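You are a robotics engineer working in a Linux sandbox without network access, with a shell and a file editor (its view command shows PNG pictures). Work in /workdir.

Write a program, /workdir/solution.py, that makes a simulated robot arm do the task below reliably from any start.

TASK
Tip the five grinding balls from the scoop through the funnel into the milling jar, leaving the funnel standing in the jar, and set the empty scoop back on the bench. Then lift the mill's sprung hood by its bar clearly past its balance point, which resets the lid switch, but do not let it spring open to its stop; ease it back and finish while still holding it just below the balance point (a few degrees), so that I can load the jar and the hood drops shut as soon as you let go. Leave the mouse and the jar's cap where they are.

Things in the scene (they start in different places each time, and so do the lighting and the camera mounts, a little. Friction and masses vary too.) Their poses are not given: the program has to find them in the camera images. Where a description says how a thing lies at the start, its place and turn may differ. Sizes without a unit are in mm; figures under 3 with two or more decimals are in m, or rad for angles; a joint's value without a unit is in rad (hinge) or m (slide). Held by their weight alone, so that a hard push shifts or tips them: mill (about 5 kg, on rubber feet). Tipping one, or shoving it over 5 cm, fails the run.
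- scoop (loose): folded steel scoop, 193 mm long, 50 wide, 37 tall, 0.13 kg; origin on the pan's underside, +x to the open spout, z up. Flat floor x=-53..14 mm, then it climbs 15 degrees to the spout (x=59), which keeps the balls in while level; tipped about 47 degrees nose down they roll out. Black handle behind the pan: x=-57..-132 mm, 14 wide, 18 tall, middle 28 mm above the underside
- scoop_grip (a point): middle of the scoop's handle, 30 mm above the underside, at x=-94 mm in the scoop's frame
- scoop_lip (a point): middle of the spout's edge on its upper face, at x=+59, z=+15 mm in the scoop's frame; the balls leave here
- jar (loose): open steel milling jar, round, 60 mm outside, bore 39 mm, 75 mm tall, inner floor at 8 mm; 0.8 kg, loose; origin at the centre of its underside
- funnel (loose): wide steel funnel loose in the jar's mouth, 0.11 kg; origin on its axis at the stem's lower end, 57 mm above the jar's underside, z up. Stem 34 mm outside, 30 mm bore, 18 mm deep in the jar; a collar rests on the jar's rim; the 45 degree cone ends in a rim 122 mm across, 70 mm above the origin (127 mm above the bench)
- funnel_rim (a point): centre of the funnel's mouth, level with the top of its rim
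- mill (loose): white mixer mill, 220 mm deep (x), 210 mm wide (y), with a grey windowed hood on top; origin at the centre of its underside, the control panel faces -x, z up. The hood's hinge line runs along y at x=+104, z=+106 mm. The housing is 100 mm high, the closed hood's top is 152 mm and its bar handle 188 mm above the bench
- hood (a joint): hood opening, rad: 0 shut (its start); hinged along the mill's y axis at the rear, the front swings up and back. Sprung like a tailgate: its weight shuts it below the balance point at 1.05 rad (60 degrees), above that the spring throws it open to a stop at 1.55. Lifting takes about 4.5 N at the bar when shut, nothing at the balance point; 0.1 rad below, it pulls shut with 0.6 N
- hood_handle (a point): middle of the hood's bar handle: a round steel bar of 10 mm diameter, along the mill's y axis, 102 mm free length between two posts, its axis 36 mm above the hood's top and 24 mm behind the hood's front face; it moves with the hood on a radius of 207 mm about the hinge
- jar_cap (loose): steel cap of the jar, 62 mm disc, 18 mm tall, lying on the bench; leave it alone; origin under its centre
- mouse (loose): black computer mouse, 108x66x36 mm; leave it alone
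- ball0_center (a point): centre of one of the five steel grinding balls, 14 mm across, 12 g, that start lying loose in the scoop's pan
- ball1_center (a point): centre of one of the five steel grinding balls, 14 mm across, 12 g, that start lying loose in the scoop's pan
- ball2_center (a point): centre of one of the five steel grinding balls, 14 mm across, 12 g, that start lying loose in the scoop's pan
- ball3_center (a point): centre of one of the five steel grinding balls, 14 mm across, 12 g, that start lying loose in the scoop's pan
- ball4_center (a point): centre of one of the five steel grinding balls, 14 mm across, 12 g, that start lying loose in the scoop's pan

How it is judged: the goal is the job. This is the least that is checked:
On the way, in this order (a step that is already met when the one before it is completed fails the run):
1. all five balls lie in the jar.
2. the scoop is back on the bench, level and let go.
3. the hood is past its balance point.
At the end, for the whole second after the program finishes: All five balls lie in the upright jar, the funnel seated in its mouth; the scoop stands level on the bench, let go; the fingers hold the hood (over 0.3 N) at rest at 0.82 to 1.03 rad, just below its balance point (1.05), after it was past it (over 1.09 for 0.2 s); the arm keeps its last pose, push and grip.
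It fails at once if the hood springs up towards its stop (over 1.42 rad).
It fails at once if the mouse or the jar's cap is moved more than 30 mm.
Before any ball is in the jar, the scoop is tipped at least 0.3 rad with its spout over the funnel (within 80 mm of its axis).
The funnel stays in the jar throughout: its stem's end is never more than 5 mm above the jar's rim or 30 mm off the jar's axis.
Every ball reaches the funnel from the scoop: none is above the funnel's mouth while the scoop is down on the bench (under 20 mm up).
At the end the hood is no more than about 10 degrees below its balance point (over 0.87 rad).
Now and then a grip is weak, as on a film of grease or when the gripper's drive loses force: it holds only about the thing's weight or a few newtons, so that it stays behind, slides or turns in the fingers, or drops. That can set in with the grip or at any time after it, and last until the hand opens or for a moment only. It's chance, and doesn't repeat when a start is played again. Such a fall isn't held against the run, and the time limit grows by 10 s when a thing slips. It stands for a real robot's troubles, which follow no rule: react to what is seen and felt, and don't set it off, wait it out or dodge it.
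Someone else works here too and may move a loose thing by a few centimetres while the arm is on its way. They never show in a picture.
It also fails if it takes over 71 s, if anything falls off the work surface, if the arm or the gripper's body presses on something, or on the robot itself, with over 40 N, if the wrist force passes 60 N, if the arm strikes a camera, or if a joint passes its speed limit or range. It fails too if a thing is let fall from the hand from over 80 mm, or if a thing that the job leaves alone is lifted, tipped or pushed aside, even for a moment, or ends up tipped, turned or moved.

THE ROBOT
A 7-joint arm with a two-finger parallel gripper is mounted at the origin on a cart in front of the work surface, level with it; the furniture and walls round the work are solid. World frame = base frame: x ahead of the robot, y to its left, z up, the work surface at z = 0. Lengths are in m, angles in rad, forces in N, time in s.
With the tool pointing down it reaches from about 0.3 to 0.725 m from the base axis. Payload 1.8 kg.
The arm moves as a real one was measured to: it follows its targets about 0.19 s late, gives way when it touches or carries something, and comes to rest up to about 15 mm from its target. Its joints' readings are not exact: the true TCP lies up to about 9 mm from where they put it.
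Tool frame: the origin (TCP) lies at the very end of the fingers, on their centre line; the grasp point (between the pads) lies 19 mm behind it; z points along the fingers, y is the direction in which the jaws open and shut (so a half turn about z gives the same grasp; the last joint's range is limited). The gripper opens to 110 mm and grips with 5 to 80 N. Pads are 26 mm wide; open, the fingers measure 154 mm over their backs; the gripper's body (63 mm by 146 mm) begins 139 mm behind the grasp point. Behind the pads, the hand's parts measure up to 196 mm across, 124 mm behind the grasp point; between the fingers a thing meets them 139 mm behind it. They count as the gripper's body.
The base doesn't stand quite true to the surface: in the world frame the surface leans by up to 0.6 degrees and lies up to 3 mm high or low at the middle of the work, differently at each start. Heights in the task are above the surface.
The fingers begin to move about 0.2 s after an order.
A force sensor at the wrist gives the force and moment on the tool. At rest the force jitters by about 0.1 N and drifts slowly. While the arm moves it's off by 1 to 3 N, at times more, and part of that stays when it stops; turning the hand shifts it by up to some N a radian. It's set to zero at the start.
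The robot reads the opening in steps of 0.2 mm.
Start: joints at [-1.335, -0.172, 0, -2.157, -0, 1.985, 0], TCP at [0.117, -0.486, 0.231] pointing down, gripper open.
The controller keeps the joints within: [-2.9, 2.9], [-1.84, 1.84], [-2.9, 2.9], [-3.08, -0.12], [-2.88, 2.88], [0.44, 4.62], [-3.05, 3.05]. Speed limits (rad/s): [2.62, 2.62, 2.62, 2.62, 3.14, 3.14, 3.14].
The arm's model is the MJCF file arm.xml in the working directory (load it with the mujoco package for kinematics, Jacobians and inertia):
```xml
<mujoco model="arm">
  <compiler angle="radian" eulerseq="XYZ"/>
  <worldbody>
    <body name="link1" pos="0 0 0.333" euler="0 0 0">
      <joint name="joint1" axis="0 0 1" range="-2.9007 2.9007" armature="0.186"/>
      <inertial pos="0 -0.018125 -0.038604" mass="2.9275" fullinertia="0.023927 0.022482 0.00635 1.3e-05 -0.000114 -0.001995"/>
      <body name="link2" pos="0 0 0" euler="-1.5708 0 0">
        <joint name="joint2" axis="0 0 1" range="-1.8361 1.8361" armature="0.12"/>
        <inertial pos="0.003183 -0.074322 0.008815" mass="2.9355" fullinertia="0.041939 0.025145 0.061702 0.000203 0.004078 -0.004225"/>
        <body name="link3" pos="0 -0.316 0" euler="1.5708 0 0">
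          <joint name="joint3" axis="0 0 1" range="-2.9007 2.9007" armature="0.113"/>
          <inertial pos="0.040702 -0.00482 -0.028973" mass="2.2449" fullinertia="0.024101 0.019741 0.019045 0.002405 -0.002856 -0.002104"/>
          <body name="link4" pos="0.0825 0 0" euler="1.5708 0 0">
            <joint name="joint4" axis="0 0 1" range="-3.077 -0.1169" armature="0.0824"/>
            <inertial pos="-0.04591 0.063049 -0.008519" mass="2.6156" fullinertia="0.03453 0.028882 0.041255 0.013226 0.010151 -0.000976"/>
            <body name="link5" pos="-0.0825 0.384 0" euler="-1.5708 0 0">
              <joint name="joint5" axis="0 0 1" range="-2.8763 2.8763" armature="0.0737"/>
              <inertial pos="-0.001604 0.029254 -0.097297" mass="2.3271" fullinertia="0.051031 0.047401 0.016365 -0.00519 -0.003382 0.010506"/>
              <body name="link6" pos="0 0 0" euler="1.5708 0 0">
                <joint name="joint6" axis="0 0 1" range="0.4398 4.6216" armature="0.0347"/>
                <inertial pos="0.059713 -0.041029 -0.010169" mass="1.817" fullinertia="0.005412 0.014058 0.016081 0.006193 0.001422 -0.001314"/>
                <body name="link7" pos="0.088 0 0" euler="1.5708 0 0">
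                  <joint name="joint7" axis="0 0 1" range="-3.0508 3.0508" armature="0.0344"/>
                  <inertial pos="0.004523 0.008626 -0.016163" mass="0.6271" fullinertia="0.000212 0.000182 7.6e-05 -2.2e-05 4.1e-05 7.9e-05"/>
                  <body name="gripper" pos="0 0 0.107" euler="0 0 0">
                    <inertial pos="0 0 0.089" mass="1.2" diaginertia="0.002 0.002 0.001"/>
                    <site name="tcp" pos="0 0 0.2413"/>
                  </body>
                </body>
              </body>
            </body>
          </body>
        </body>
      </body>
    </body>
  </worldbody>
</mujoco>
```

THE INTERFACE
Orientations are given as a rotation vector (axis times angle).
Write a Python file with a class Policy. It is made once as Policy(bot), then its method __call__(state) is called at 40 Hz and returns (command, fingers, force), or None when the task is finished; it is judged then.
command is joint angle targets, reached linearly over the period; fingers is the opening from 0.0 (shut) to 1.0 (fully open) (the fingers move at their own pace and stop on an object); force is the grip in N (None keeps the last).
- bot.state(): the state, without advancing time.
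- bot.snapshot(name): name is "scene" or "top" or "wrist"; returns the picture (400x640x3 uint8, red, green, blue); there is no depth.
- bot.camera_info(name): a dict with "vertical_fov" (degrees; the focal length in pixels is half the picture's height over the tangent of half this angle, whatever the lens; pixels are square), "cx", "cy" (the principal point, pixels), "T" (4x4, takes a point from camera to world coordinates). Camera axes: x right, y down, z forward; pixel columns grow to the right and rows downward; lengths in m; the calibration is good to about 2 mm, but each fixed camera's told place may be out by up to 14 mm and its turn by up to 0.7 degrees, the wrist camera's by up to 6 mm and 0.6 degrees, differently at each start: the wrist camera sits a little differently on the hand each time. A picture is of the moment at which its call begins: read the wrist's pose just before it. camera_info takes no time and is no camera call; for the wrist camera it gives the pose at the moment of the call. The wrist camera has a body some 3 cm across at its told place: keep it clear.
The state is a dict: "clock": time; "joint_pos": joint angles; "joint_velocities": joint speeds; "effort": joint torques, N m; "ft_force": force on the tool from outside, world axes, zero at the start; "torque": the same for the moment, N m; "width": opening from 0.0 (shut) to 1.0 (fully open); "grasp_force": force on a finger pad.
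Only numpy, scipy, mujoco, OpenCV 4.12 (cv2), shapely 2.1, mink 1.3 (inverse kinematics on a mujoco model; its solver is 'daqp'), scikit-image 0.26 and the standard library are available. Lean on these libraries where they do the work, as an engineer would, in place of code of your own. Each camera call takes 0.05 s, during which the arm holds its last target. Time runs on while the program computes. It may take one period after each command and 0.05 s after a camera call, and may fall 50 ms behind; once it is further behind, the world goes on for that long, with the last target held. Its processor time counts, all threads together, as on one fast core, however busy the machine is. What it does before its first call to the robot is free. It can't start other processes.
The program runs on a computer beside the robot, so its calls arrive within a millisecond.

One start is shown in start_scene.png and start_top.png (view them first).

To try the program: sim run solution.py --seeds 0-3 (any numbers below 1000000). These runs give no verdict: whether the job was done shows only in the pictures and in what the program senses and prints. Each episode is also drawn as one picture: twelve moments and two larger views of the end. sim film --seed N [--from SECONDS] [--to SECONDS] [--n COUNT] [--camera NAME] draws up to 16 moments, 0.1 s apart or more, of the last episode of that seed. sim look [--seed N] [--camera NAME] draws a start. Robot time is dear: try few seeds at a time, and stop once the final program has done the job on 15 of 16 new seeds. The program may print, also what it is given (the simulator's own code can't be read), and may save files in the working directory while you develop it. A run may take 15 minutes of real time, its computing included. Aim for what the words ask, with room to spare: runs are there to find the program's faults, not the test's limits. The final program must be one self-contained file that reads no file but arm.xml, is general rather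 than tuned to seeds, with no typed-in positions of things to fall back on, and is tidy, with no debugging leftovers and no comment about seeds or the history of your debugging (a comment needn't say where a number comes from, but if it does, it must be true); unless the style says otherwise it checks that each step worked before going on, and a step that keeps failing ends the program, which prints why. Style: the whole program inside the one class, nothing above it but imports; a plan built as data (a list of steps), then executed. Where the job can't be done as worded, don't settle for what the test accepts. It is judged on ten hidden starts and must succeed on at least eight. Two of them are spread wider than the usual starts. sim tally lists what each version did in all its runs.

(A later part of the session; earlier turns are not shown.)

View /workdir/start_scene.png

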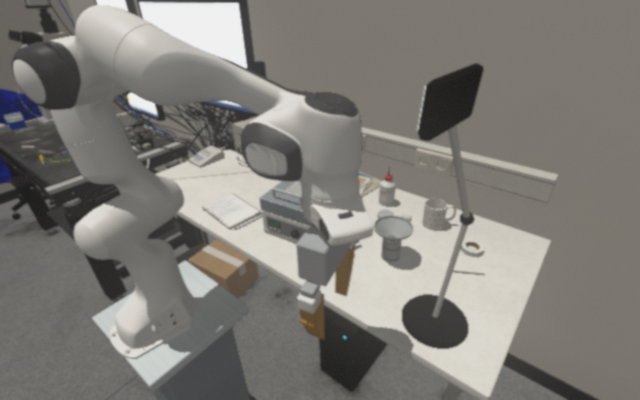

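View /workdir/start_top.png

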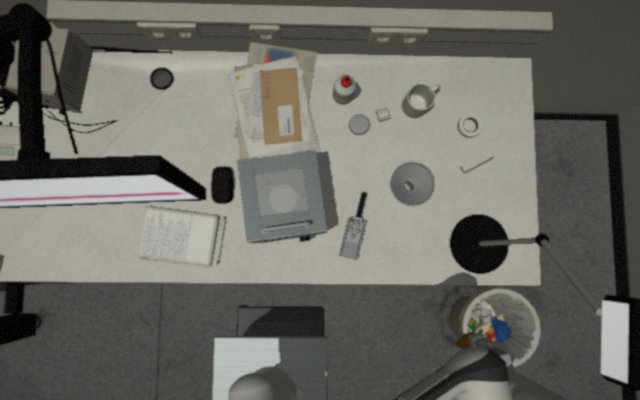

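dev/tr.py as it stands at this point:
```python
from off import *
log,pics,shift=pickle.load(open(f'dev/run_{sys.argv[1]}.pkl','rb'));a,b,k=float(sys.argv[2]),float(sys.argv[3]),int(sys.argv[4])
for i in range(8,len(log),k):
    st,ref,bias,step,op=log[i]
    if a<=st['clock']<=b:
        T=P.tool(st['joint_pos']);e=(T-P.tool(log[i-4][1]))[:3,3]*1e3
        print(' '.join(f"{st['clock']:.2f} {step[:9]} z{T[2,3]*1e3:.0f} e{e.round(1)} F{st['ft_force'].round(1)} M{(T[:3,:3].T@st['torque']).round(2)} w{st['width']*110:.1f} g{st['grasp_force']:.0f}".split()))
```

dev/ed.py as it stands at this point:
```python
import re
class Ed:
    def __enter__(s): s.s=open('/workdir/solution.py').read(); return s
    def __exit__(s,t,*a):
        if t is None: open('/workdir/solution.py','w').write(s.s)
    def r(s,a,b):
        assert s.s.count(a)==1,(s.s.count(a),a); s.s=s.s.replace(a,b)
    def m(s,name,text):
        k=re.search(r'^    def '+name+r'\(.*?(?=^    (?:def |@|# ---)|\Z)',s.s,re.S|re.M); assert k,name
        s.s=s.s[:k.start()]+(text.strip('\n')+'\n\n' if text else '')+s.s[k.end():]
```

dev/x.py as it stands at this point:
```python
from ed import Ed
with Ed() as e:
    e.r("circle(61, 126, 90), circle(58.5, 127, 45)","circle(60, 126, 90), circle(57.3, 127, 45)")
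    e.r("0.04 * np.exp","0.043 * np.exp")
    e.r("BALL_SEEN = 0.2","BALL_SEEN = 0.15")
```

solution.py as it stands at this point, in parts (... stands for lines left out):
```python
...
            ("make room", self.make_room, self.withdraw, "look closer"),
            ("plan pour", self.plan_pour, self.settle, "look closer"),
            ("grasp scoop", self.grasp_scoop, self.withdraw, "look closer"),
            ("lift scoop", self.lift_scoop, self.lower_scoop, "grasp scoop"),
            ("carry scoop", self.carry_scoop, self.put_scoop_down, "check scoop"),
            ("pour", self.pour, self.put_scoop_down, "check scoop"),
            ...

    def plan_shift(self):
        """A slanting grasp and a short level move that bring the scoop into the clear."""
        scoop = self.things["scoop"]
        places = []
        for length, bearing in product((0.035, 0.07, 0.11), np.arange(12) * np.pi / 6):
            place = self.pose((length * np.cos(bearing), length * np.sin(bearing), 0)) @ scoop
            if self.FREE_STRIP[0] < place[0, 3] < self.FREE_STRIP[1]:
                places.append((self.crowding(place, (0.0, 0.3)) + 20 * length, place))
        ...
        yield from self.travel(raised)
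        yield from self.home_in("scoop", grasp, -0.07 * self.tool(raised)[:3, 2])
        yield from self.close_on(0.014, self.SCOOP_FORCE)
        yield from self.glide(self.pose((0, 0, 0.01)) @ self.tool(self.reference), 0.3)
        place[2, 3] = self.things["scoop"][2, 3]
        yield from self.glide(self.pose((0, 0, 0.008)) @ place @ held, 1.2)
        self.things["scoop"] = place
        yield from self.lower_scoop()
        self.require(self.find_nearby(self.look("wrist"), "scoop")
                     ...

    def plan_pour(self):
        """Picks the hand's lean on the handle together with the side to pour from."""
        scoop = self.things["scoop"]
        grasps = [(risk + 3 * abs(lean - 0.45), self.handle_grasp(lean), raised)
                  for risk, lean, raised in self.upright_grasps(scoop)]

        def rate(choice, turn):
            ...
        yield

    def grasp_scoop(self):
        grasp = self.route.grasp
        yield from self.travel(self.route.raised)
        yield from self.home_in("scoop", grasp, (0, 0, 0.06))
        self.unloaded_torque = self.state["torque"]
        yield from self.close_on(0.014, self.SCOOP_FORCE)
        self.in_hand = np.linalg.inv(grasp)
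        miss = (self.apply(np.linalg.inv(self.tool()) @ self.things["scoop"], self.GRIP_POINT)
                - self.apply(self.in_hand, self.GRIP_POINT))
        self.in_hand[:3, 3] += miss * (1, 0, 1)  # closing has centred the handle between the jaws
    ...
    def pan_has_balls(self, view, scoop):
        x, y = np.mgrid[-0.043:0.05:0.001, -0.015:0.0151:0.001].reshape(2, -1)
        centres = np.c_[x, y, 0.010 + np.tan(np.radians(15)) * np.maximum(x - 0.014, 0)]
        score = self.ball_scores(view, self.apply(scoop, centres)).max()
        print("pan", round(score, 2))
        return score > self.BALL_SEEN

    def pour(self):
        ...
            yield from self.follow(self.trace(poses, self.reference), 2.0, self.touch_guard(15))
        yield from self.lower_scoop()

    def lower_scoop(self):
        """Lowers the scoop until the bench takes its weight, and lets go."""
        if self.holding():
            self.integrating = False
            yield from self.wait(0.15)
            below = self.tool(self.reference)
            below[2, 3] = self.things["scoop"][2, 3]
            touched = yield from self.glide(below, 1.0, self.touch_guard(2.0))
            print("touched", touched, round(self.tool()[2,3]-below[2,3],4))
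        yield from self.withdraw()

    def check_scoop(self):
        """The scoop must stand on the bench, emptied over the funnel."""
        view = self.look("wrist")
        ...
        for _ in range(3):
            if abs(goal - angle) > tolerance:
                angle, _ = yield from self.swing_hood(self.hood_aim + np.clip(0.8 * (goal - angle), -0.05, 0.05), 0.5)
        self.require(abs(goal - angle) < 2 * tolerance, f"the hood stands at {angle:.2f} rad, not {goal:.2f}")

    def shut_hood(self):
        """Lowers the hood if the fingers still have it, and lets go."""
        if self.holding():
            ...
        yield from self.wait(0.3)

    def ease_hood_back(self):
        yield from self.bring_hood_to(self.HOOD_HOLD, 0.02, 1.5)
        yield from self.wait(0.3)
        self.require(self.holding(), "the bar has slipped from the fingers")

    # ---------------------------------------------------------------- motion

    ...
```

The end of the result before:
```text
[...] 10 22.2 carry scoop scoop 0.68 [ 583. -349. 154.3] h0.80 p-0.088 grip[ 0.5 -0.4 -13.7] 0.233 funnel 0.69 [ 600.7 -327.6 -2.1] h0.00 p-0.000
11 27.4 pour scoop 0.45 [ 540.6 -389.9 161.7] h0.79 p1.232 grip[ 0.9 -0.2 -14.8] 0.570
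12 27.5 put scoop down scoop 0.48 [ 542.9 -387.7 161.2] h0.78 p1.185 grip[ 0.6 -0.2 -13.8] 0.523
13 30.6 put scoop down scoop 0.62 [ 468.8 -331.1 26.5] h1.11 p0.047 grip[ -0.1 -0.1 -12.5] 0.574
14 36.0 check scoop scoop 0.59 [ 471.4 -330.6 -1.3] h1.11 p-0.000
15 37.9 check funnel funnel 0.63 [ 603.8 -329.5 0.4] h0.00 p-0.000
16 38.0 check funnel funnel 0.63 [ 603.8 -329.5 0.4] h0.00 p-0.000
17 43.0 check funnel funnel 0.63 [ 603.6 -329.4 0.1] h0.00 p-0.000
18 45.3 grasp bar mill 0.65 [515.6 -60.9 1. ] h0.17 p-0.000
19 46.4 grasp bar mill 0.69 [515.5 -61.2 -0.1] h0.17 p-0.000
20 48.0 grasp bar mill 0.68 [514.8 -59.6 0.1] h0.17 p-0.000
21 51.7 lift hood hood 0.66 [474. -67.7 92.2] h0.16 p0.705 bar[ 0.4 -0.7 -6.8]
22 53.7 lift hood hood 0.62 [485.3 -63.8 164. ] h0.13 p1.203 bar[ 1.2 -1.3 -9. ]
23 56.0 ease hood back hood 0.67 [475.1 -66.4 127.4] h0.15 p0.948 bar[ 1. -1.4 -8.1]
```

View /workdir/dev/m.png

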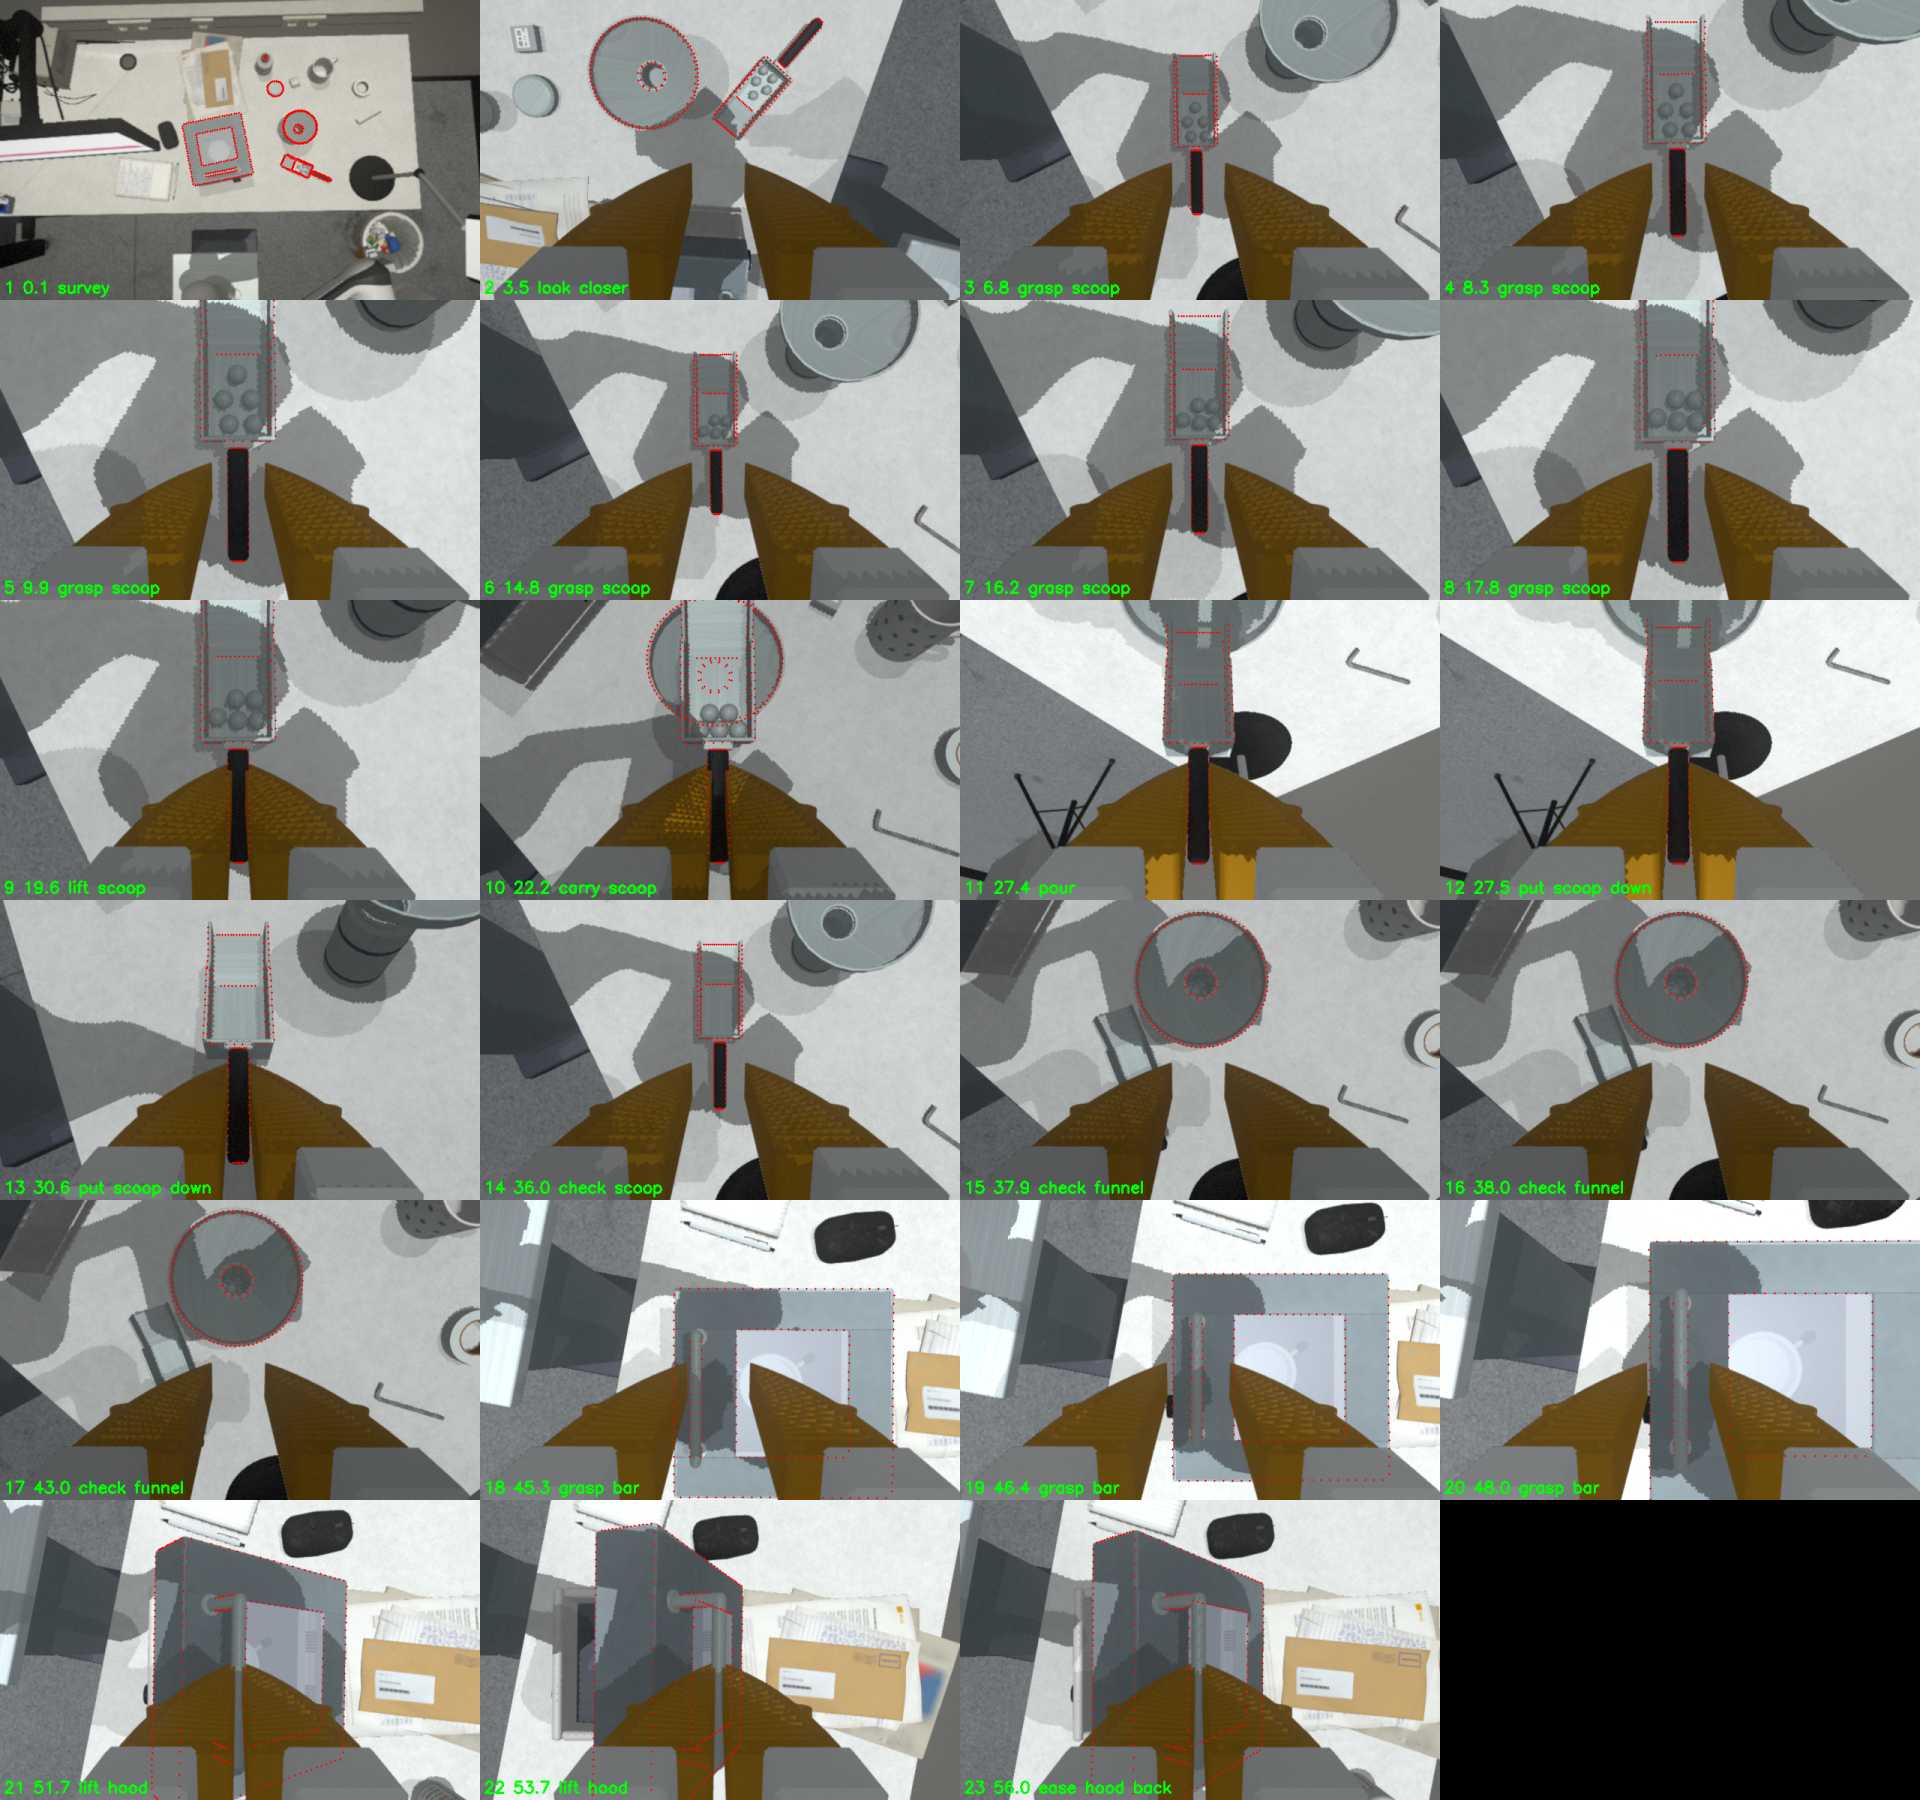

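```bash
cd /workdir; export OMP_NUM_THREADS=1; python - <<'E'
import pickle,glob,numpy as np
log,_,_=pickle.load(open('dev/run_13.pkl','rb'))
d={}
for l in log:d[l[3]]=max(d.get(l[3],0),round(np.linalg.norm(l[0]['ft_force']),1))
print(d)
q=np.vstack([[l[0]['joint_pos'] for l in pickle.load(open(f,'rb'))[0]] for f in glob.glob('dev/run_*.pkl')]);print(q.min(0).round(2),q.max(0).round(2))
E
python dev/tr.py 13 10.3 12.6 8
cat > dev/x.py <<'E'
from ed import Ed
import re
with Ed() as e:
    e.m('lower_scoop','''
    def lower_scoop(self):
        """Lowers the scoop until the bench takes its weight, and lets go."""
        self.integrating = False
        yield from self.wait(0.15)
        height = (self.apply(self.tool() @ self.in_hand, self.GRIP_POINT)
                  - self.apply(self.things["scoop"], self.GRIP_POINT))[2]
        if self.holding() and height > 0.002:
            below = self.pose((0, 0, -height - 0.01)) @ self.tool(self.reference)
            yield from self.glide(below, 0.8 + 10 * height, self.touch_guard(2))
        yield from self.withdraw()
''')
    e.r('''        yield from self.glide(self.pose((0, 0, 0.01)) @''','''        self.in_hand = np.linalg.inv(held)
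        yield from self.glide(self.pose((0, 0, 0.01)) @''')
    e.r('''        grasp = self.route.grasp
''','''        grasp, planned = self.route.grasp, self.things["scoop"]
''')
    e.r('''        self.unloaded_torque = self.state''','''        scoop = self.things["scoop"]
        self.require(self.distance(scoop, planned) < 0.02 or self.crowding(scoop) < self.TOO_TIGHT,
                     "the scoop has been moved to a tight spot")
        self.unloaded_torque = self.state''')
    e.r('np.linalg.inv(self.tool()) @ self.things["scoop"]','np.linalg.inv(self.tool()) @ scoop')
    e.r('''        score = self.ball_scores(view, self.apply(scoop, centres)).max()
        print("pan", round(score, 2))
        return score > self.BALL_SEEN''','''        return self.ball_scores(view, self.apply(scoop, centres)).max() > self.BALL_SEEN''')
    e.s=re.sub(r' *print\("(rise|jam|hood)".*\n','',e.s)
    e.r('''        yield from self.bring_hood_to(self.HOOD_HOLD, 0.02, 1.5)
        yield from self.wait(0.3)
        self.require(self.holding(), "the bar has slipped from the fingers")
''','''        angle = yield from self.bring_hood_to(self.HOOD_HOLD, 0.02, 1.5)
        yield from self.wait(0.3)
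        self.require(self.holding(), "the bar has slipped from the fingers")
        print(f"done: holding the hood at {angle:.2f} rad")
''')
    e.r('''not {goal:.2f}")
''','''not {goal:.2f}")
        return angle
''')
E
python dev/x.py; awk 'length>120{print FILENAME": "FNR}' solution.py; sed -n 1,640p solution.py
```

```text
{'calibrate': 0, 'survey': np.float64(0.2), 'look closer': np.float64(2.2), 'plan pour': np.float64(0.7), 'grasp scoop': np.float64(2.1), 'lift scoop': np.float64(3.0), 'carry scoop': np.float64(3.4), 'pour': np.float64(3.0), 'put scoop down': np.float64(7.0), 'check funnel': np.float64(2.0), 'grasp bar': np.float64(5.8), 'lift hood': np.float64(13.3), 'ease hood back': np.float64(6.0)}
[-1.6  -0.5  -0.81 -2.86 -1.74  1.1  -2.94] [ 0.08  1.18  1.53 -0.64  1.64  3.15  2.93]
10.32 grasp sco z13 e[-0.4 -0.3 1. ] F[0.7 0.1 0.2] M[ 0.05 -0.54 -0.01] w34.9 g0
10.52 grasp sco z13 e[-0.4 -0.2 0.9] F[0.5 0. 1.1] M[ 0.12 -0.47 -0.01] w11.3 g80
10.72 grasp sco z13 e[-0.4 -0.2 0.9] F[ 0.6 -0. 0.6] M[ 0.13 -0.5 -0.03] w11.8 g24
10.92 lift scoo z13 e[-0.5 -0.2 0.9] F[ 0.6 -0.1 1. ] M[ 0.11 -0.5 -0.03] w11.8 g24
11.12 lift scoo z13 e[-0.5 -0.2 0.9] F[ 0.5 -0.2 1.1] M[ 0.09 -0.5 -0.02] w11.8 g24
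11.32 lift scoo z12 e[-0.5 -0.3 1.6] F[-0.1 0.2 2.4] M[ 0.34 -0.45 -0.04] w11.8 g24
11.52 lift scoo z9 e[-0.6 -0.6 1.6] F[-0.5 0.1 2.2] M[ 0.38 -0.48 -0.04] w11.8 g24
11.72 lift scoo z5 e[-0.8 -1.2 1.1] F[-0.3 -0. 2.2] M[ 0.33 -0.51 -0.04] w11.8 g24
11.92 lift scoo z2 e[-0.8 -1.6 1.3] F[ 0. -0.3 2.9] M[ 0.32 -0.47 -0.05] w11.8 g24
12.12 lift scoo z2 e[-0.8 -1.6 1.3] F[ 0.2 -0.1 3. ] M[ 0.31 -0.42 -0.04] w11.8 g24
12.32 lift scoo z2 e[-0.7 -1.3 1.3] F[ 0.7 -0.1 1.3] M[ 0.08 -0.47 -0.01] w37.1 g1
12.52 lift scoo z2 e[-0.6 -1.3 1.2] F[ 0.6 -0.1 1.2] M[ 0.09 -0.47 -0.01] w37.9 g1
solution.py: 516
from collections import Counter, deque
from contextlib import suppress
from itertools import product
from types import SimpleNamespace

import cv2
import mink
import mujoco
import numpy as np
from scipy.interpolate import PchipInterpolator
from scipy.ndimage import gaussian_filter1d, maximum_filter1d
from scipy.optimize import least_squares
from scipy.spatial.transform import Rotation


class Policy:
    """Pours the balls into the jar, puts the scoop back, then works the mill's hood.

    The plan is a list of steps. Each step is a generator that yields once per control
    period and raises Failed if its check does not hold. Poses are 4x4 matrices.
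    """

    class Failed(Exception):
        """A step did not have the effect it should have had."""

    class Hopeless(Exception):
        """Trying again cannot get the job done."""

    PERIOD = 0.025
    LAG_PERIODS = 4
    # The arm's servo, fitted to its logged torques: per joint, then at the flange.
    STIFFNESS = ((42, 27, 51, 24, 35, 26, 10), (380, 380, 380, 13, 13, 13))
    DAMPING = ((6.5, 6.3, 6.8, 5.6, 4.0, 2.8, 1.3), (33, 33, 33, 1.7, 1.7, 1.7))
    FRICTION = (0.5, 0.55, 0.75, 0.65, 0.7, 0.5, 0.3)
    TOP_SPEED = (1.3, 1.3, 1.3, 1.3, 1.7, 1.7, 2.1)
    FULL_OPENING = 0.110
    FLANGE = (0.0, 0.0, -0.2413)
    SEARCH_AREA = (0.53, -0.15, 0.28, 0.42)  # bench within reach: middle x, y and half sizes
    SEEN = 0.3  # the least agreement with a picture that counts as seeing a thing
    BALL_SEEN = 0.15
    BLACK = 80  # the scoop's handle is darker than this, even under glare
    FREE_STRIP = (0.37, 0.64)  # x of the bench between its front edge and the clutter at the back
    TOO_TIGHT = 8.0  # the risk of a path with about 6 mm of clearance

    GRIP_POINT = (-0.080, 0.0, 0.028)  # on the scoop's handle, near the pan for a short lever
    GRIP_DEPTH = 0.015
    LIP = (0.059, 0.0, 0.015)
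    LOAD = (0.0, 0.0, -1.86)  # weight of scoop and balls
    LOAD_CENTRE = (-0.015, 0.0, 0.02)
    RIM_HEIGHT = 0.127
    POUR_TILT = 0.9
    MOST_SAG = 0.35  # up to this turn in the fingers, the hand makes up for it
    SCOOP_OPENING = 0.038
    SCOOP_FORCE = 80.0

    HINGE = (0.104, 0.0, 0.106)
    BAR = (-0.086, 0.0, 0.188)
    BAR_DEPTH = 0.018
    BAR_OPENING = 0.045
    BAR_FORCE = 25.0
    HOOD_PAST = 1.22
    HOOD_HOLD = 0.97

    # ------------------------------------------------------------------ plan

    def __init__(self, bot):
        cv2.setNumThreads(1)
        self.bot = bot
        self.shapes = self.build_shapes()
        self.model = self.build_model()
        self.data = mujoco.MjData(self.model)
        arm = mujoco.MjModel.from_xml_path("arm.xml")
        self.configuration = mink.Configuration(arm)
        self.ik_task = mink.FrameTask("tcp", "site", 1.0, 0.3, lm_damping=0.3)
        self.ik_limits = [mink.ConfigurationLimit(arm, min_distance_from_limits=0.12)]
        self.things = {}
        self.tipped = self.emptied = False
        self.camera_shift = np.eye(4)
        self.opening, self.force = self.FULL_OPENING, self.SCOOP_FORCE
        self.lead, self.bias, self.integrating = np.zeros(7), np.zeros(7), True
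        self.state = self.reference = self.parked = self.history = None
        self.bar_grasp = self.route = self.in_hand = self.unloaded_torque = self.hood_aim = None

        plan = [
            # name, action, what to do if it fails, the step to go on from then
            ("calibrate", self.calibrate_wrist_camera, self.settle, "calibrate"),
            ("survey", self.survey, self.settle, "survey"),
            ("look closer", self.look_closer, self.survey_again, "look closer"),
            ("make room", self.make_room, self.withdraw, "look closer"),
            ("plan pour", self.plan_pour, self.settle, "look closer"),
            ("grasp scoop", self.grasp_scoop, self.withdraw, "look closer"),
            ("lift scoop", self.lift_scoop, self.lower_scoop, "grasp scoop"),
            ("carry scoop", self.carry_scoop, self.put_scoop_down, "check scoop"),
            ("pour", self.pour, self.put_scoop_down, "check scoop"),
            ("put scoop down", self.put_scoop_down, self.put_scoop_down, "check scoop"),
            ("check scoop", self.check_scoop, self.settle, "make room"),
            ("check funnel", self.check_funnel, self.poke_funnel, "check funnel"),
            ("grasp bar", self.grasp_bar, self.withdraw, "grasp bar"),
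            ("lift hood", self.lift_hood, self.shut_hood, "grasp bar"),
            ("ease hood back", self.ease_hood_back, self.shut_hood, "grasp bar"),
        ]
        self.runner = self.execute(plan)

    def __call__(self, state):
        self.state = state
        if self.reference is None:
            self.reference = self.parked = np.array(state["joint_pos"])
            self.history = deque([self.reference], maxlen=self.LAG_PERIODS)
        self.lead = np.zeros(7)
        try:
            next(self.runner)
        except StopIteration:
            return None
        if self.integrating:  # takes out the error that joint friction and the load leave
            error = np.clip(self.history[0] - state["joint_pos"], -0.015, 0.015)
            self.bias = np.clip(self.bias + 2.5 * self.PERIOD * error, -0.045, 0.045)
        self.history.append(self.reference)
        return self.reference + self.lead + self.bias, self.opening / self.FULL_OPENING, self.force

    def execute(self, plan, tries=3):
        names = [step[0] for step in plan]
        failures = Counter()
        index = 0
        while index < len(plan):
            name, action, recover, resume = plan[index]
            try:
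                yield from action()
                index += 1
                continue
            except self.Hopeless as why:
                print(f"stopping: {why}")
                return
            except self.Failed as why:
                print(f"{name}: {why}")
            failures[name] += 1
            try:
                yield from recover()
            except self.Failed as why:
                print(f"stopping, no way to recover from '{name}': {why}")
                return
            if failures[name] == tries:
                print(f"stopping, '{name}' failed {tries} times")
                return
            index = names.index(resume)

    def require(self, condition, why):
        if not condition:
            raise self.Failed(why)

    # ----------------------------------------------------------- scoop steps

    def survey(self):
        view = self.look("top")
        for name in ("scoop", "funnel", "mill"):
            self.require(self.find_from_above(view, name), f"the top camera does not see the {name}")
        self.find_from_above(view, "cap")  # only to keep clear of it
        yield

    def survey_again(self):
        yield from self.travel(self.parked)
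        yield from self.survey()

    def look_closer(self):
        """Refines scoop and funnel, and takes the top camera's error out of the other things too."""
        before = dict(self.things)
        yield from self.overview()
        error = min((self.things[name][:3, 3] - before[name][:3, 3] for name in ("scoop", "funnel")),
                    key=np.linalg.norm)
        for name in before.keys() - {"scoop", "funnel"}:
            self.things[name] = self.pose(error * (1, 1, 0)) @ before[name]

    def overview(self):
        """Takes a wrist picture with the scoop and the funnel side by side."""
        scoop, funnel = self.things["scoop"], self.things["funnel"]
        middle = self.apply(scoop, (-0.04, 0, 0))[:2]
        span = funnel[:2, 3] - middle

        def rate(joints):
            turn = self.heading(np.linalg.inv(scoop) @ self.tool(joints))
            return self.risk([joints]) + 0.5 * abs(turn) + abs(joints[6] - self.reference[6]), joints

        poses = [self.pose((*middle + share * span, 0.26), np.arctan2(span[1], span[0]) + side)
                 @ self.pose((-0.06, 0, 0), roll=np.pi)
                 for share in (0.4, 0.6) for side in (-np.pi / 2, np.pi / 2)]
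        options = [(joints,) for pose in poses for joints in self.postures(pose)]
        self.opening = self.SCOOP_OPENING
        yield from self.travel(self.best(rate, options, "no view of scoop and funnel is in reach"))
        yield from self.settle()
        view = self.look("wrist")
        self.require(self.find_nearby(view, "funnel"), "the wrist camera does not see the funnel")
        self.require(self.find_nearby(view, "scoop"), "the wrist camera does not see the scoop standing")
        return view

    def pouring_pose(self, heading, tilt):
        """The scoop with its lip just short of the funnel's axis; the lip sinks as it tips."""
        height = self.RIM_HEIGHT + 0.043 * np.exp(-2.5 * tilt)
        return (self.pose(self.things["funnel"][:3, 3], heading)
                @ self.pose((-0.012, 0, height), pitch=tilt) @ self.pose(-np.array(self.LIP)))

    def sighting_pose(self, heading):
        """The pan over the funnel, a little nose up to keep the balls at the back."""
        return self.pouring_pose(heading, 0) @ self.pose((0.04, 0, 0)) @ self.pitched(self.GRIP_POINT, -0.1)

    def crossing(self, start, end, rise=0.0, long_way=False):
        """Tool poses that go up, across at the rise above the higher end, and down."""
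        height = max(start[2, 3], end[2, 3]) + rise
        first, second = (self.pose((0, 0, height - pose[2, 3])) @ pose for pose in (start, end))
        turn = np.angle(np.exp(1j * (self.heading(end) - self.heading(start))))
        extra = -2 * np.pi * np.sign(turn) * long_way

        def leg(begin, finish, angle=0.0):
            length = self.distance(begin, finish) + 0.1 * abs(angle)
            return self.line(begin, finish, int(length / 0.06 + 0.999))

        across = leg(first, second, turn + extra) or [second]
        for count, pose in enumerate(across, 1):
            pose[:3, :3] = self.pose(heading=extra * count / len(across))[:3, :3] @ pose[:3, :3]
        return leg(start, first) + across + leg(second, end)

    def handle_grasp(self, lean, sway=0.0, back=0.0):
        """The tool in the scoop's frame: leaning over the handle, swayed aside, moved back along it."""
        return (self.pose(np.subtract(self.GRIP_POINT, (back, 0, 0)), roll=sway)
                @ self.pose(pitch=-lean, roll=np.pi) @ self.pose((0, 0, self.GRIP_DEPTH)))

    def upright_grasps(self, scoop, leans=(0.0, 0.2, 0.4, 0.6)):
        """(risk, lean, raised posture) for each grasp that lifts the scoop straight up."""
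        grasps = []
        for lean in leans:
            grasp = self.handle_grasp(lean)
            for raised in self.postures(self.pose((0, 0, 0.155)) @ scoop @ grasp):
                with suppress(self.Failed):
                    path = self.trace(self.line(self.tool(raised), scoop @ grasp, 3), raised)
                    grasps.append((self.risk(path, np.linalg.inv(grasp)), lean, raised))
        return grasps

    def crowding(self, scoop, *leans):
        return min((grasp[0] for grasp in self.upright_grasps(scoop, *leans)), default=np.inf)

    def plan_shift(self):
        """A slanting grasp and a short level move that bring the scoop into the clear."""
        scoop = self.things["scoop"]
        places = []
        for length, bearing in product((0.035, 0.07, 0.11), np.arange(12) * np.pi / 6):
            place = self.pose((length * np.cos(bearing), length * np.sin(bearing), 0)) @ scoop
            if self.FREE_STRIP[0] < place[0, 3] < self.FREE_STRIP[1]:
                places.append((self.crowding(place, (0.0, 0.3)) + 20 * length, place))

        def rate(choice, lean, sway, back):
            cost, place = choice
            grasp, held = self.handle_grasp(lean, sway, back), self.handle_grasp(lean, 0, back)
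            raised = min(self.postures(scoop @ grasp @ self.pose((0, 0, -0.15))),
                         key=lambda joints: abs(joints[6]), default=None)
            self.require(raised is not None, "the scoop is out of reach")
            down = self.trace(self.line(self.tool(raised), scoop @ grasp, 3), raised)
            over = self.trace(self.line(scoop @ grasp, place @ held, 3), down[-1])
            cost += self.risk(down) + self.risk(over[1:], np.linalg.inv(held))
            return cost + 8 * abs(sway) + 2 * abs(lean) + 30 * back, (place, grasp, held, raised)

        options = product(sorted(places, key=lambda choice: choice[0])[:3], (-0.55, -0.3, 0.0, 0.3, 0.55),
                          (-0.5, -0.25, 0.0, 0.25, 0.5), (0.0, 0.03))
        return self.best(rate, options, "there is no room to take the scoop")

    def make_room(self):
        """Shifts the scoop first if it lies too close to the funnel or the mill to be lifted out."""
        if self.crowding(self.things["scoop"]) < self.TOO_TIGHT:
            return
        place, grasp, held, raised = self.plan_shift()
        yield from self.travel(raised)
        yield from self.home_in("scoop", grasp, -0.07 * self.tool(raised)[:3, 2])
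        yield from self.close_on(0.014, self.SCOOP_FORCE)
        self.in_hand = np.linalg.inv(held)
        yield from self.glide(self.pose((0, 0, 0.01)) @ self.tool(self.reference), 0.3)
        place[2, 3] = self.things["scoop"][2, 3]
        yield from self.glide(self.pose((0, 0, 0.008)) @ place @ held, 1.2)
        self.things["scoop"] = place
        yield from self.lower_scoop()
        self.require(self.find_nearby(self.look("wrist"), "scoop")
                     and self.distance(self.things["scoop"], place) < 0.025, "the scoop did not come along")
< truncated lines 294-380 >
        def rate(rise, long_way):
            poses = self.crossing(self.tool(self.reference), target @ np.linalg.inv(self.in_hand), rise, long_way)
            path = self.trace(poses, self.reference)
            return self.risk(path[1:], self.in_hand) + 0.3 * len(path), path

        return self.best(rate, ways, "the scoop cannot be taken there")

    def carry_scoop(self):
        """Brings the pan over the funnel, from where the wrist camera sees the rim on either side."""
        path = self.scoop_path(self.sighting_pose(self.route.heading), [self.route.way])

        def progress():
            return np.linalg.norm(path - self.reference, axis=1).argmin()

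        def turn_back():
            return self.grip_failing() and progress() < 0.6 * len(path)

        if (yield from self.follow(path, 0.2 + 0.27 * len(path), turn_back)):
            way_back = np.vstack([self.reference, path[max(progress() - 1, 0)::-1]])
            if self.holding():
                yield from self.follow(way_back, 0.2 * len(way_back), self.touch_guard(10))
            yield from self.lower_scoop()
            raise self.Failed("the grip gave way")
        yield from self.settle()
        view = self.find_scoop_in_hand()
        self.require(self.sag() < self.MOST_SAG, "the scoop has turned in the fingers")
        outline = self.project(view, self.apply(view.tool @ self.in_hand, self.shapes["scoop"].points))
        cv2.fillConvexPoly(view.free, cv2.convexHull(outline.astype(np.int32)), 0)
        self.require(self.find_nearby(view, "funnel"), "the funnel is not under the scoop")

    def pan_has_balls(self, view, scoop):
        x, y = np.mgrid[-0.043:0.05:0.001, -0.015:0.0151:0.001].reshape(2, -1)
        centres = np.c_[x, y, 0.010 + np.tan(np.radians(15)) * np.maximum(x - 0.014, 0)]
        return self.ball_scores(view, self.apply(scoop, centres)).max() > self.BALL_SEEN

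    def pour(self):
        """Tips the scoop about its lip, looks that the pan is empty, and tips it back."""
        poses = [self.pouring_pose(self.route.heading, tilt) @ np.linalg.inv(self.in_hand)
                 for tilt in np.linspace(0, self.POUR_TILT, 9)]
        yield from self.glide(poses[0], 0.8)
        path = self.trace(poses[1:], self.reference)
        self.tipped = True
        yield from self.follow(path, 3.6, lambda: not self.holding())
        yield from self.wait(0.3)
        view = self.find_scoop_in_hand()
        self.emptied = not self.pan_has_balls(view, view.tool @ self.in_hand)
        if self.sag() < self.MOST_SAG:
            level = round(max(self.sag(), 0) / self.POUR_TILT * (len(path) - 1))
            yield from self.follow(path[level:][::-1], 1.2)
        self.require(self.emptied, "balls are left in the scoop")

    def put_scoop_down(self):
        """Takes the scoop back to its place. If it hangs nose down, lays it down over its spout."""
        home, hang = self.things["scoop"], 0.0

        def rate(angle, height, rises):
            target = self.pose((0, 0, height)) @ home @ self.pitched(self.LIP, angle)
            return abs(angle), (angle, self.scoop_path(target, product(rises, (False, True))))

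        for height, rises in ((0.03, (0.0, 0.06, 0.12)), (0.008, (0.0,))):
            if self.holding():
                self.find_scoop_in_hand()
                angles = [self.sag()] + ([0.0] if self.sag() < self.MOST_SAG else [])
                hang, path = self.best(rate, product(angles, [height], [rises]), "the scoop's place is out of reach")
                yield from self.follow(path, 0.25 * len(path), self.touch_guard(10))
                yield from self.wait(0.1)
        if self.holding() and hang > self.MOST_SAG:
            self.force = 5.0
            shifts = [self.apply(self.pitched(self.LIP, angle), self.GRIP_POINT) - self.GRIP_POINT
                      for angle in np.linspace(hang, 0.05, 8)[1:]]
            poses = [home @ self.pose(shift) @ self.route.grasp for shift in shifts]
            yield from self.follow(self.trace(poses, self.reference), 2.0, self.touch_guard(15))
        yield from self.lower_scoop()

    def lower_scoop(self):
        """Lowers the scoop until the bench takes its weight, and lets go."""
        self.integrating = False
        yield from self.wait(0.15)
        height = (self.apply(self.tool() @ self.in_hand, self.GRIP_POINT)
                  - self.apply(self.things["scoop"], self.GRIP_POINT))[2]
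        if self.holding() and height > 0.002:
            below = self.pose((0, 0, -height - 0.01)) @ self.tool(self.reference)
            yield from self.glide(below, 0.8 + 10 * height, self.touch_guard(2))
        yield from self.withdraw()

    def check_scoop(self):
        """The scoop must stand on the bench, emptied over the funnel."""
        view = self.look("wrist")
        if not self.find_nearby(view, "scoop"):
            yield from self.survey_again()
            view = yield from self.overview()
        self.require(self.emptied or not self.pan_has_balls(view, self.things["scoop"]), "balls are left in the scoop")
        if not self.tipped:
            raise self.Hopeless("the balls were spilt on the way to the funnel")

    def check_funnel(self):
        """Looks straight down the funnel: it must stand, and no balls may be wedged across its throat."""
        def rate(joints):
            return self.risk([joints]) + np.abs(joints - self.reference).max() + 0.5 * abs(joints[6]), joints

        poses = [self.pose((*self.things["funnel"][:2, 3], 0.2), heading) @ self.pose((-0.067, 0, 0), roll=np.pi)
                 for heading in np.arange(8) * np.pi / 4]
        options = [(joints,) for pose in poses for joints in self.postures(pose)]
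        yield from self.travel(self.best(rate, options, "the funnel is out of reach"))
        yield from self.settle()
        view = self.look("wrist")
        self.require(self.find_nearby(view, "funnel"), "the funnel is not standing where it was")
        radius, angle = np.mgrid[0.01:0.018:0.001, 0:2 * np.pi:61j][..., :-1]
        centres = np.dstack([radius * np.cos(angle), radius * np.sin(angle), 0.076 + radius])
        scores = self.ball_scores(view, self.apply(self.things["funnel"], centres.reshape(-1, 3)))
        around = scores.reshape(radius.shape).max(axis=0)
        opposite = maximum_filter1d(np.roll(around, len(around) // 2), 21, mode="wrap")
        self.require(np.minimum(around, opposite).max() < self.BALL_SEEN, "balls are wedged in the funnel")

    def poke_funnel(self):
        """Prods the funnel's throat lightly with the shut fingers."""
        self.require(self.find_nearby(self.look("wrist"), "funnel"), "the funnel is not seen")
        above = self.pose((*self.things["funnel"][:2, 3], 0.17), self.heading(self.tool()), roll=np.pi)
        self.opening = 0.0
        yield from self.glide(above, 0.8)
        yield from self.glide(self.pose((0, 0, -0.08)) @ above, 1.5, self.touch_guard(3))
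        yield from self.glide(above, 0.7)
        self.opening = self.SCOOP_OPENING

    # ------------------------------------------------------------ hood steps

    def bar_pose(self, angle, grasp):
        """The tool on the bar at a hood angle. The round bar turns between the pads."""
        shift = self.apply(self.pitched(self.HINGE, angle), self.BAR) - self.BAR
        return self.things["mill"] @ self.pose(shift) @ grasp

    def measure_hood(self):
        """The hood's angle, averaged from the hand's place and the wrist picture, and the bar's depth in the grip."""
        mill, view = self.things["mill"], self.look("wrist")
        bar = self.apply(np.linalg.inv(mill) @ view.tool @ np.linalg.inv(self.bar_grasp), self.BAR)
        now, shut = bar - self.HINGE, np.subtract(self.BAR, self.HINGE)
        angle = np.arctan2(now[2], -now[0]) - np.arctan2(shut[2], -shut[0])
        guesses = [mill @ self.pose((0, aside, up)) @ self.pitched(self.HINGE, angle + extra)
                   for aside in (0, bar[1]) for up in (-0.005, 0, 0.005) for extra in np.arange(-8, 5) * 0.01]
        score, hood = self.best_fit(view, self.shapes["hood"], guesses,
                                    (0.004, 0.004, 0.004, 0.01, 0.03, 0.01), self.BAR)
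        self.require(score > self.SEEN, "the hood has not come with the hand")
        return (angle + self.pitch(hood)) / 2, -self.apply(np.linalg.inv(view.tool) @ hood, self.BAR)[2]

    def grasp_bar(self):
        def rate(side, lean, sway):
            grasp = (self.pose(self.BAR, pitch=-lean, roll=sway) @ self.pose(heading=side, roll=np.pi)
                     @ self.pose((0, 0, self.BAR_DEPTH)))
            above = next(self.postures(self.pose((0, 0, 0.07)) @ self.bar_pose(0, grasp)), None)
            self.require(above is not None, "the bar is out of reach")
            path = self.trace([self.bar_pose(angle, grasp) for angle in np.linspace(0, self.HOOD_PAST + 0.15, 7)], above)
            effort = 4 * lean + 2 * sway + 0.3 * abs(above[6] - self.reference[6])
            return self.risk(path, ignore="mill") + effort, (grasp, above)

        options = product((-np.pi / 2, np.pi / 2), (0.0, 0.12, 0.25), (0.0, 0.2, 0.4))
        self.bar_grasp, above = self.best(rate, options, "the hood's swing is out of reach")
        self.opening = self.BAR_OPENING
        yield from self.travel(above)
        yield from self.home_in("mill", self.bar_grasp, (0, 0, 0.07))
        self.integrating = False
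        yield from self.close_on(0.010, self.BAR_FORCE)
        self.hood_aim = 0.0

    def swing_hood(self, angle, duration):
        poses = [self.bar_pose(step, self.bar_grasp) for step in np.linspace(self.hood_aim, angle, 13)[1:]]
        self.hood_aim = angle
        yield from self.follow(self.trace(poses, self.reference), duration, lambda: not self.holding())
        yield from self.settle()
        self.require(self.holding(), "the bar has slipped from the fingers")
        return self.measure_hood()

    def bring_hood_to(self, goal, tolerance, duration):
        angle, _ = yield from self.swing_hood(goal, duration)
        for _ in range(3):
            if abs(goal - angle) > tolerance:
                angle, _ = yield from self.swing_hood(self.hood_aim + np.clip(0.8 * (goal - angle), -0.05, 0.05), 0.5)
        self.require(abs(goal - angle) < 2 * tolerance, f"the hood stands at {angle:.2f} rad, not {goal:.2f}")
        return angle

    def shut_hood(self):
        """Lowers the hood if the fingers still have it, and lets go."""
        if self.holding():
            with suppress(self.Failed):
                yield from self.swing_hood(0.0, 2.5)
        yield from self.withdraw()

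    def lift_hood(self):
        """Goes past the balance point only once the grip has proved sound below it."""
        _, depth = yield from self.swing_hood(0.8, 2.5)
        self.require(depth > 0.006, "the bar has slid to the fingertips")
        yield from self.bring_hood_to(self.HOOD_PAST, 0.04, 1.5)
        yield from self.wait(0.3)

    def ease_hood_back(self):
        angle = yield from self.bring_hood_to(self.HOOD_HOLD, 0.02, 1.5)
        yield from self.wait(0.3)
        self.require(self.holding(), "the bar has slipped from the fingers")
        print(f"done: holding the hood at {angle:.2f} rad")

    # ---------------------------------------------------------------- motion

    def tool(self, joints=None):
        self.configuration.update(self.state["joint_pos"] if joints is None else joints)
        return self.configuration.get_transform_frame_to_world("tcp", "site").as_matrix()

    def gap(self):
        return self.state["width"] * self.FULL_OPENING

    def holding(self):
        return self.opening == 0 and self.gap() > 0.003

    def grip_failing(self):
        return not self.holding() or self.state["grasp_force"] < 0.6 * self.force

    def solve(self, pose, seed):
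        """Joint angles near the seed that put the tool at the pose."""
        self.ik_task.set_target(mink.SE3.from_matrix(pose))
        self.configuration.update(seed)
        previous = np.inf
        for _ in range(40):
            error = np.linalg.norm(self.ik_task.compute_error(self.configuration) * self.ik_task.cost)
            if error < 3e-4 or error > 0.97 * previous:
                break
            previous = error
            step = mink.solve_ik(self.configuration, [self.ik_task], 1.0, "daqp",
                                 damping=1e-4, limits=self.ik_limits)
            self.configuration.integrate_inplace(step, 1.0)
        self.require(error < 3e-3, "the pose is out of reach")
        return self.configuration.q.copy()

    def trace(self, poses, start):
        """Joint path from the start through the tool poses."""
        path = [start]
        for pose in poses:
            path.append(self.solve(pose, path[-1]))
        return np.array(path)

    def postures(self, pose):
        """Elbow-up solutions for a pose: two where the last joint can wind either way."""
        wrist = self.apply(pose, (0, 0, -0.3))
        bearing = np.arctan2(wrist[1], wrist[0])
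        twist = (bearing - self.heading(pose)) % (2 * np.pi)
        for winding in (twist, twist - 2 * np.pi):
            if abs(winding) < 3.6:
                seed = np.array([bearing, 0.2, 0, -1.9, 0, 2.1, np.clip(winding, -2.6, 2.6)])
                with suppress(self.Failed):
                    yield self.solve(pose, seed)

    def servo_lead(self, joints, speed, acceleration):
        """How far the command must run ahead of the path for the soft servo to follow it."""
        self.configuration.update(joints)
        jacobian = self.configuration.get_frame_jacobian("gripper", "body")
        stiffness, damping = (np.diag(own) + jacobian.T @ np.diag(flange) @ jacobian
                              for own, flange in (self.STIFFNESS, self.DAMPING))
        torque = (self.configuration.get_inertia_matrix() @ acceleration + damping @ speed
                  + self.FRICTION * np.tanh(speed / 0.02))
        return np.linalg.solve(stiffness, torque)

    def follow(self, path, duration, stop=None):
        """Runs smoothly along a joint path. Returns True if stop() cut it short."""
        curve = PchipInterpolator(np.linspace(0, 1, len(path)), path)

        def sample(count):
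            return curve((1 - np.cos(np.linspace(0, np.pi, count + 1))) / 2)

        duration = max(duration, 50 * np.abs(np.diff(sample(50), axis=0) / self.TOP_SPEED).max())
        points = np.pad(sample(int(np.ceil(duration / self.PERIOD))), ((2, 3), (0, 0)), "edge")
        points = gaussian_filter1d(points, 2, axis=0, mode="nearest")
        speeds = np.gradient(points, self.PERIOD, axis=0)
        for joints, speed, acceleration in zip(points, speeds, np.gradient(speeds, self.PERIOD, axis=0)):
            self.reference, self.lead = joints, self.servo_lead(joints, speed, acceleration)
            yield
            if stop and stop():
                self.reference = self.history[0]
                return True
```

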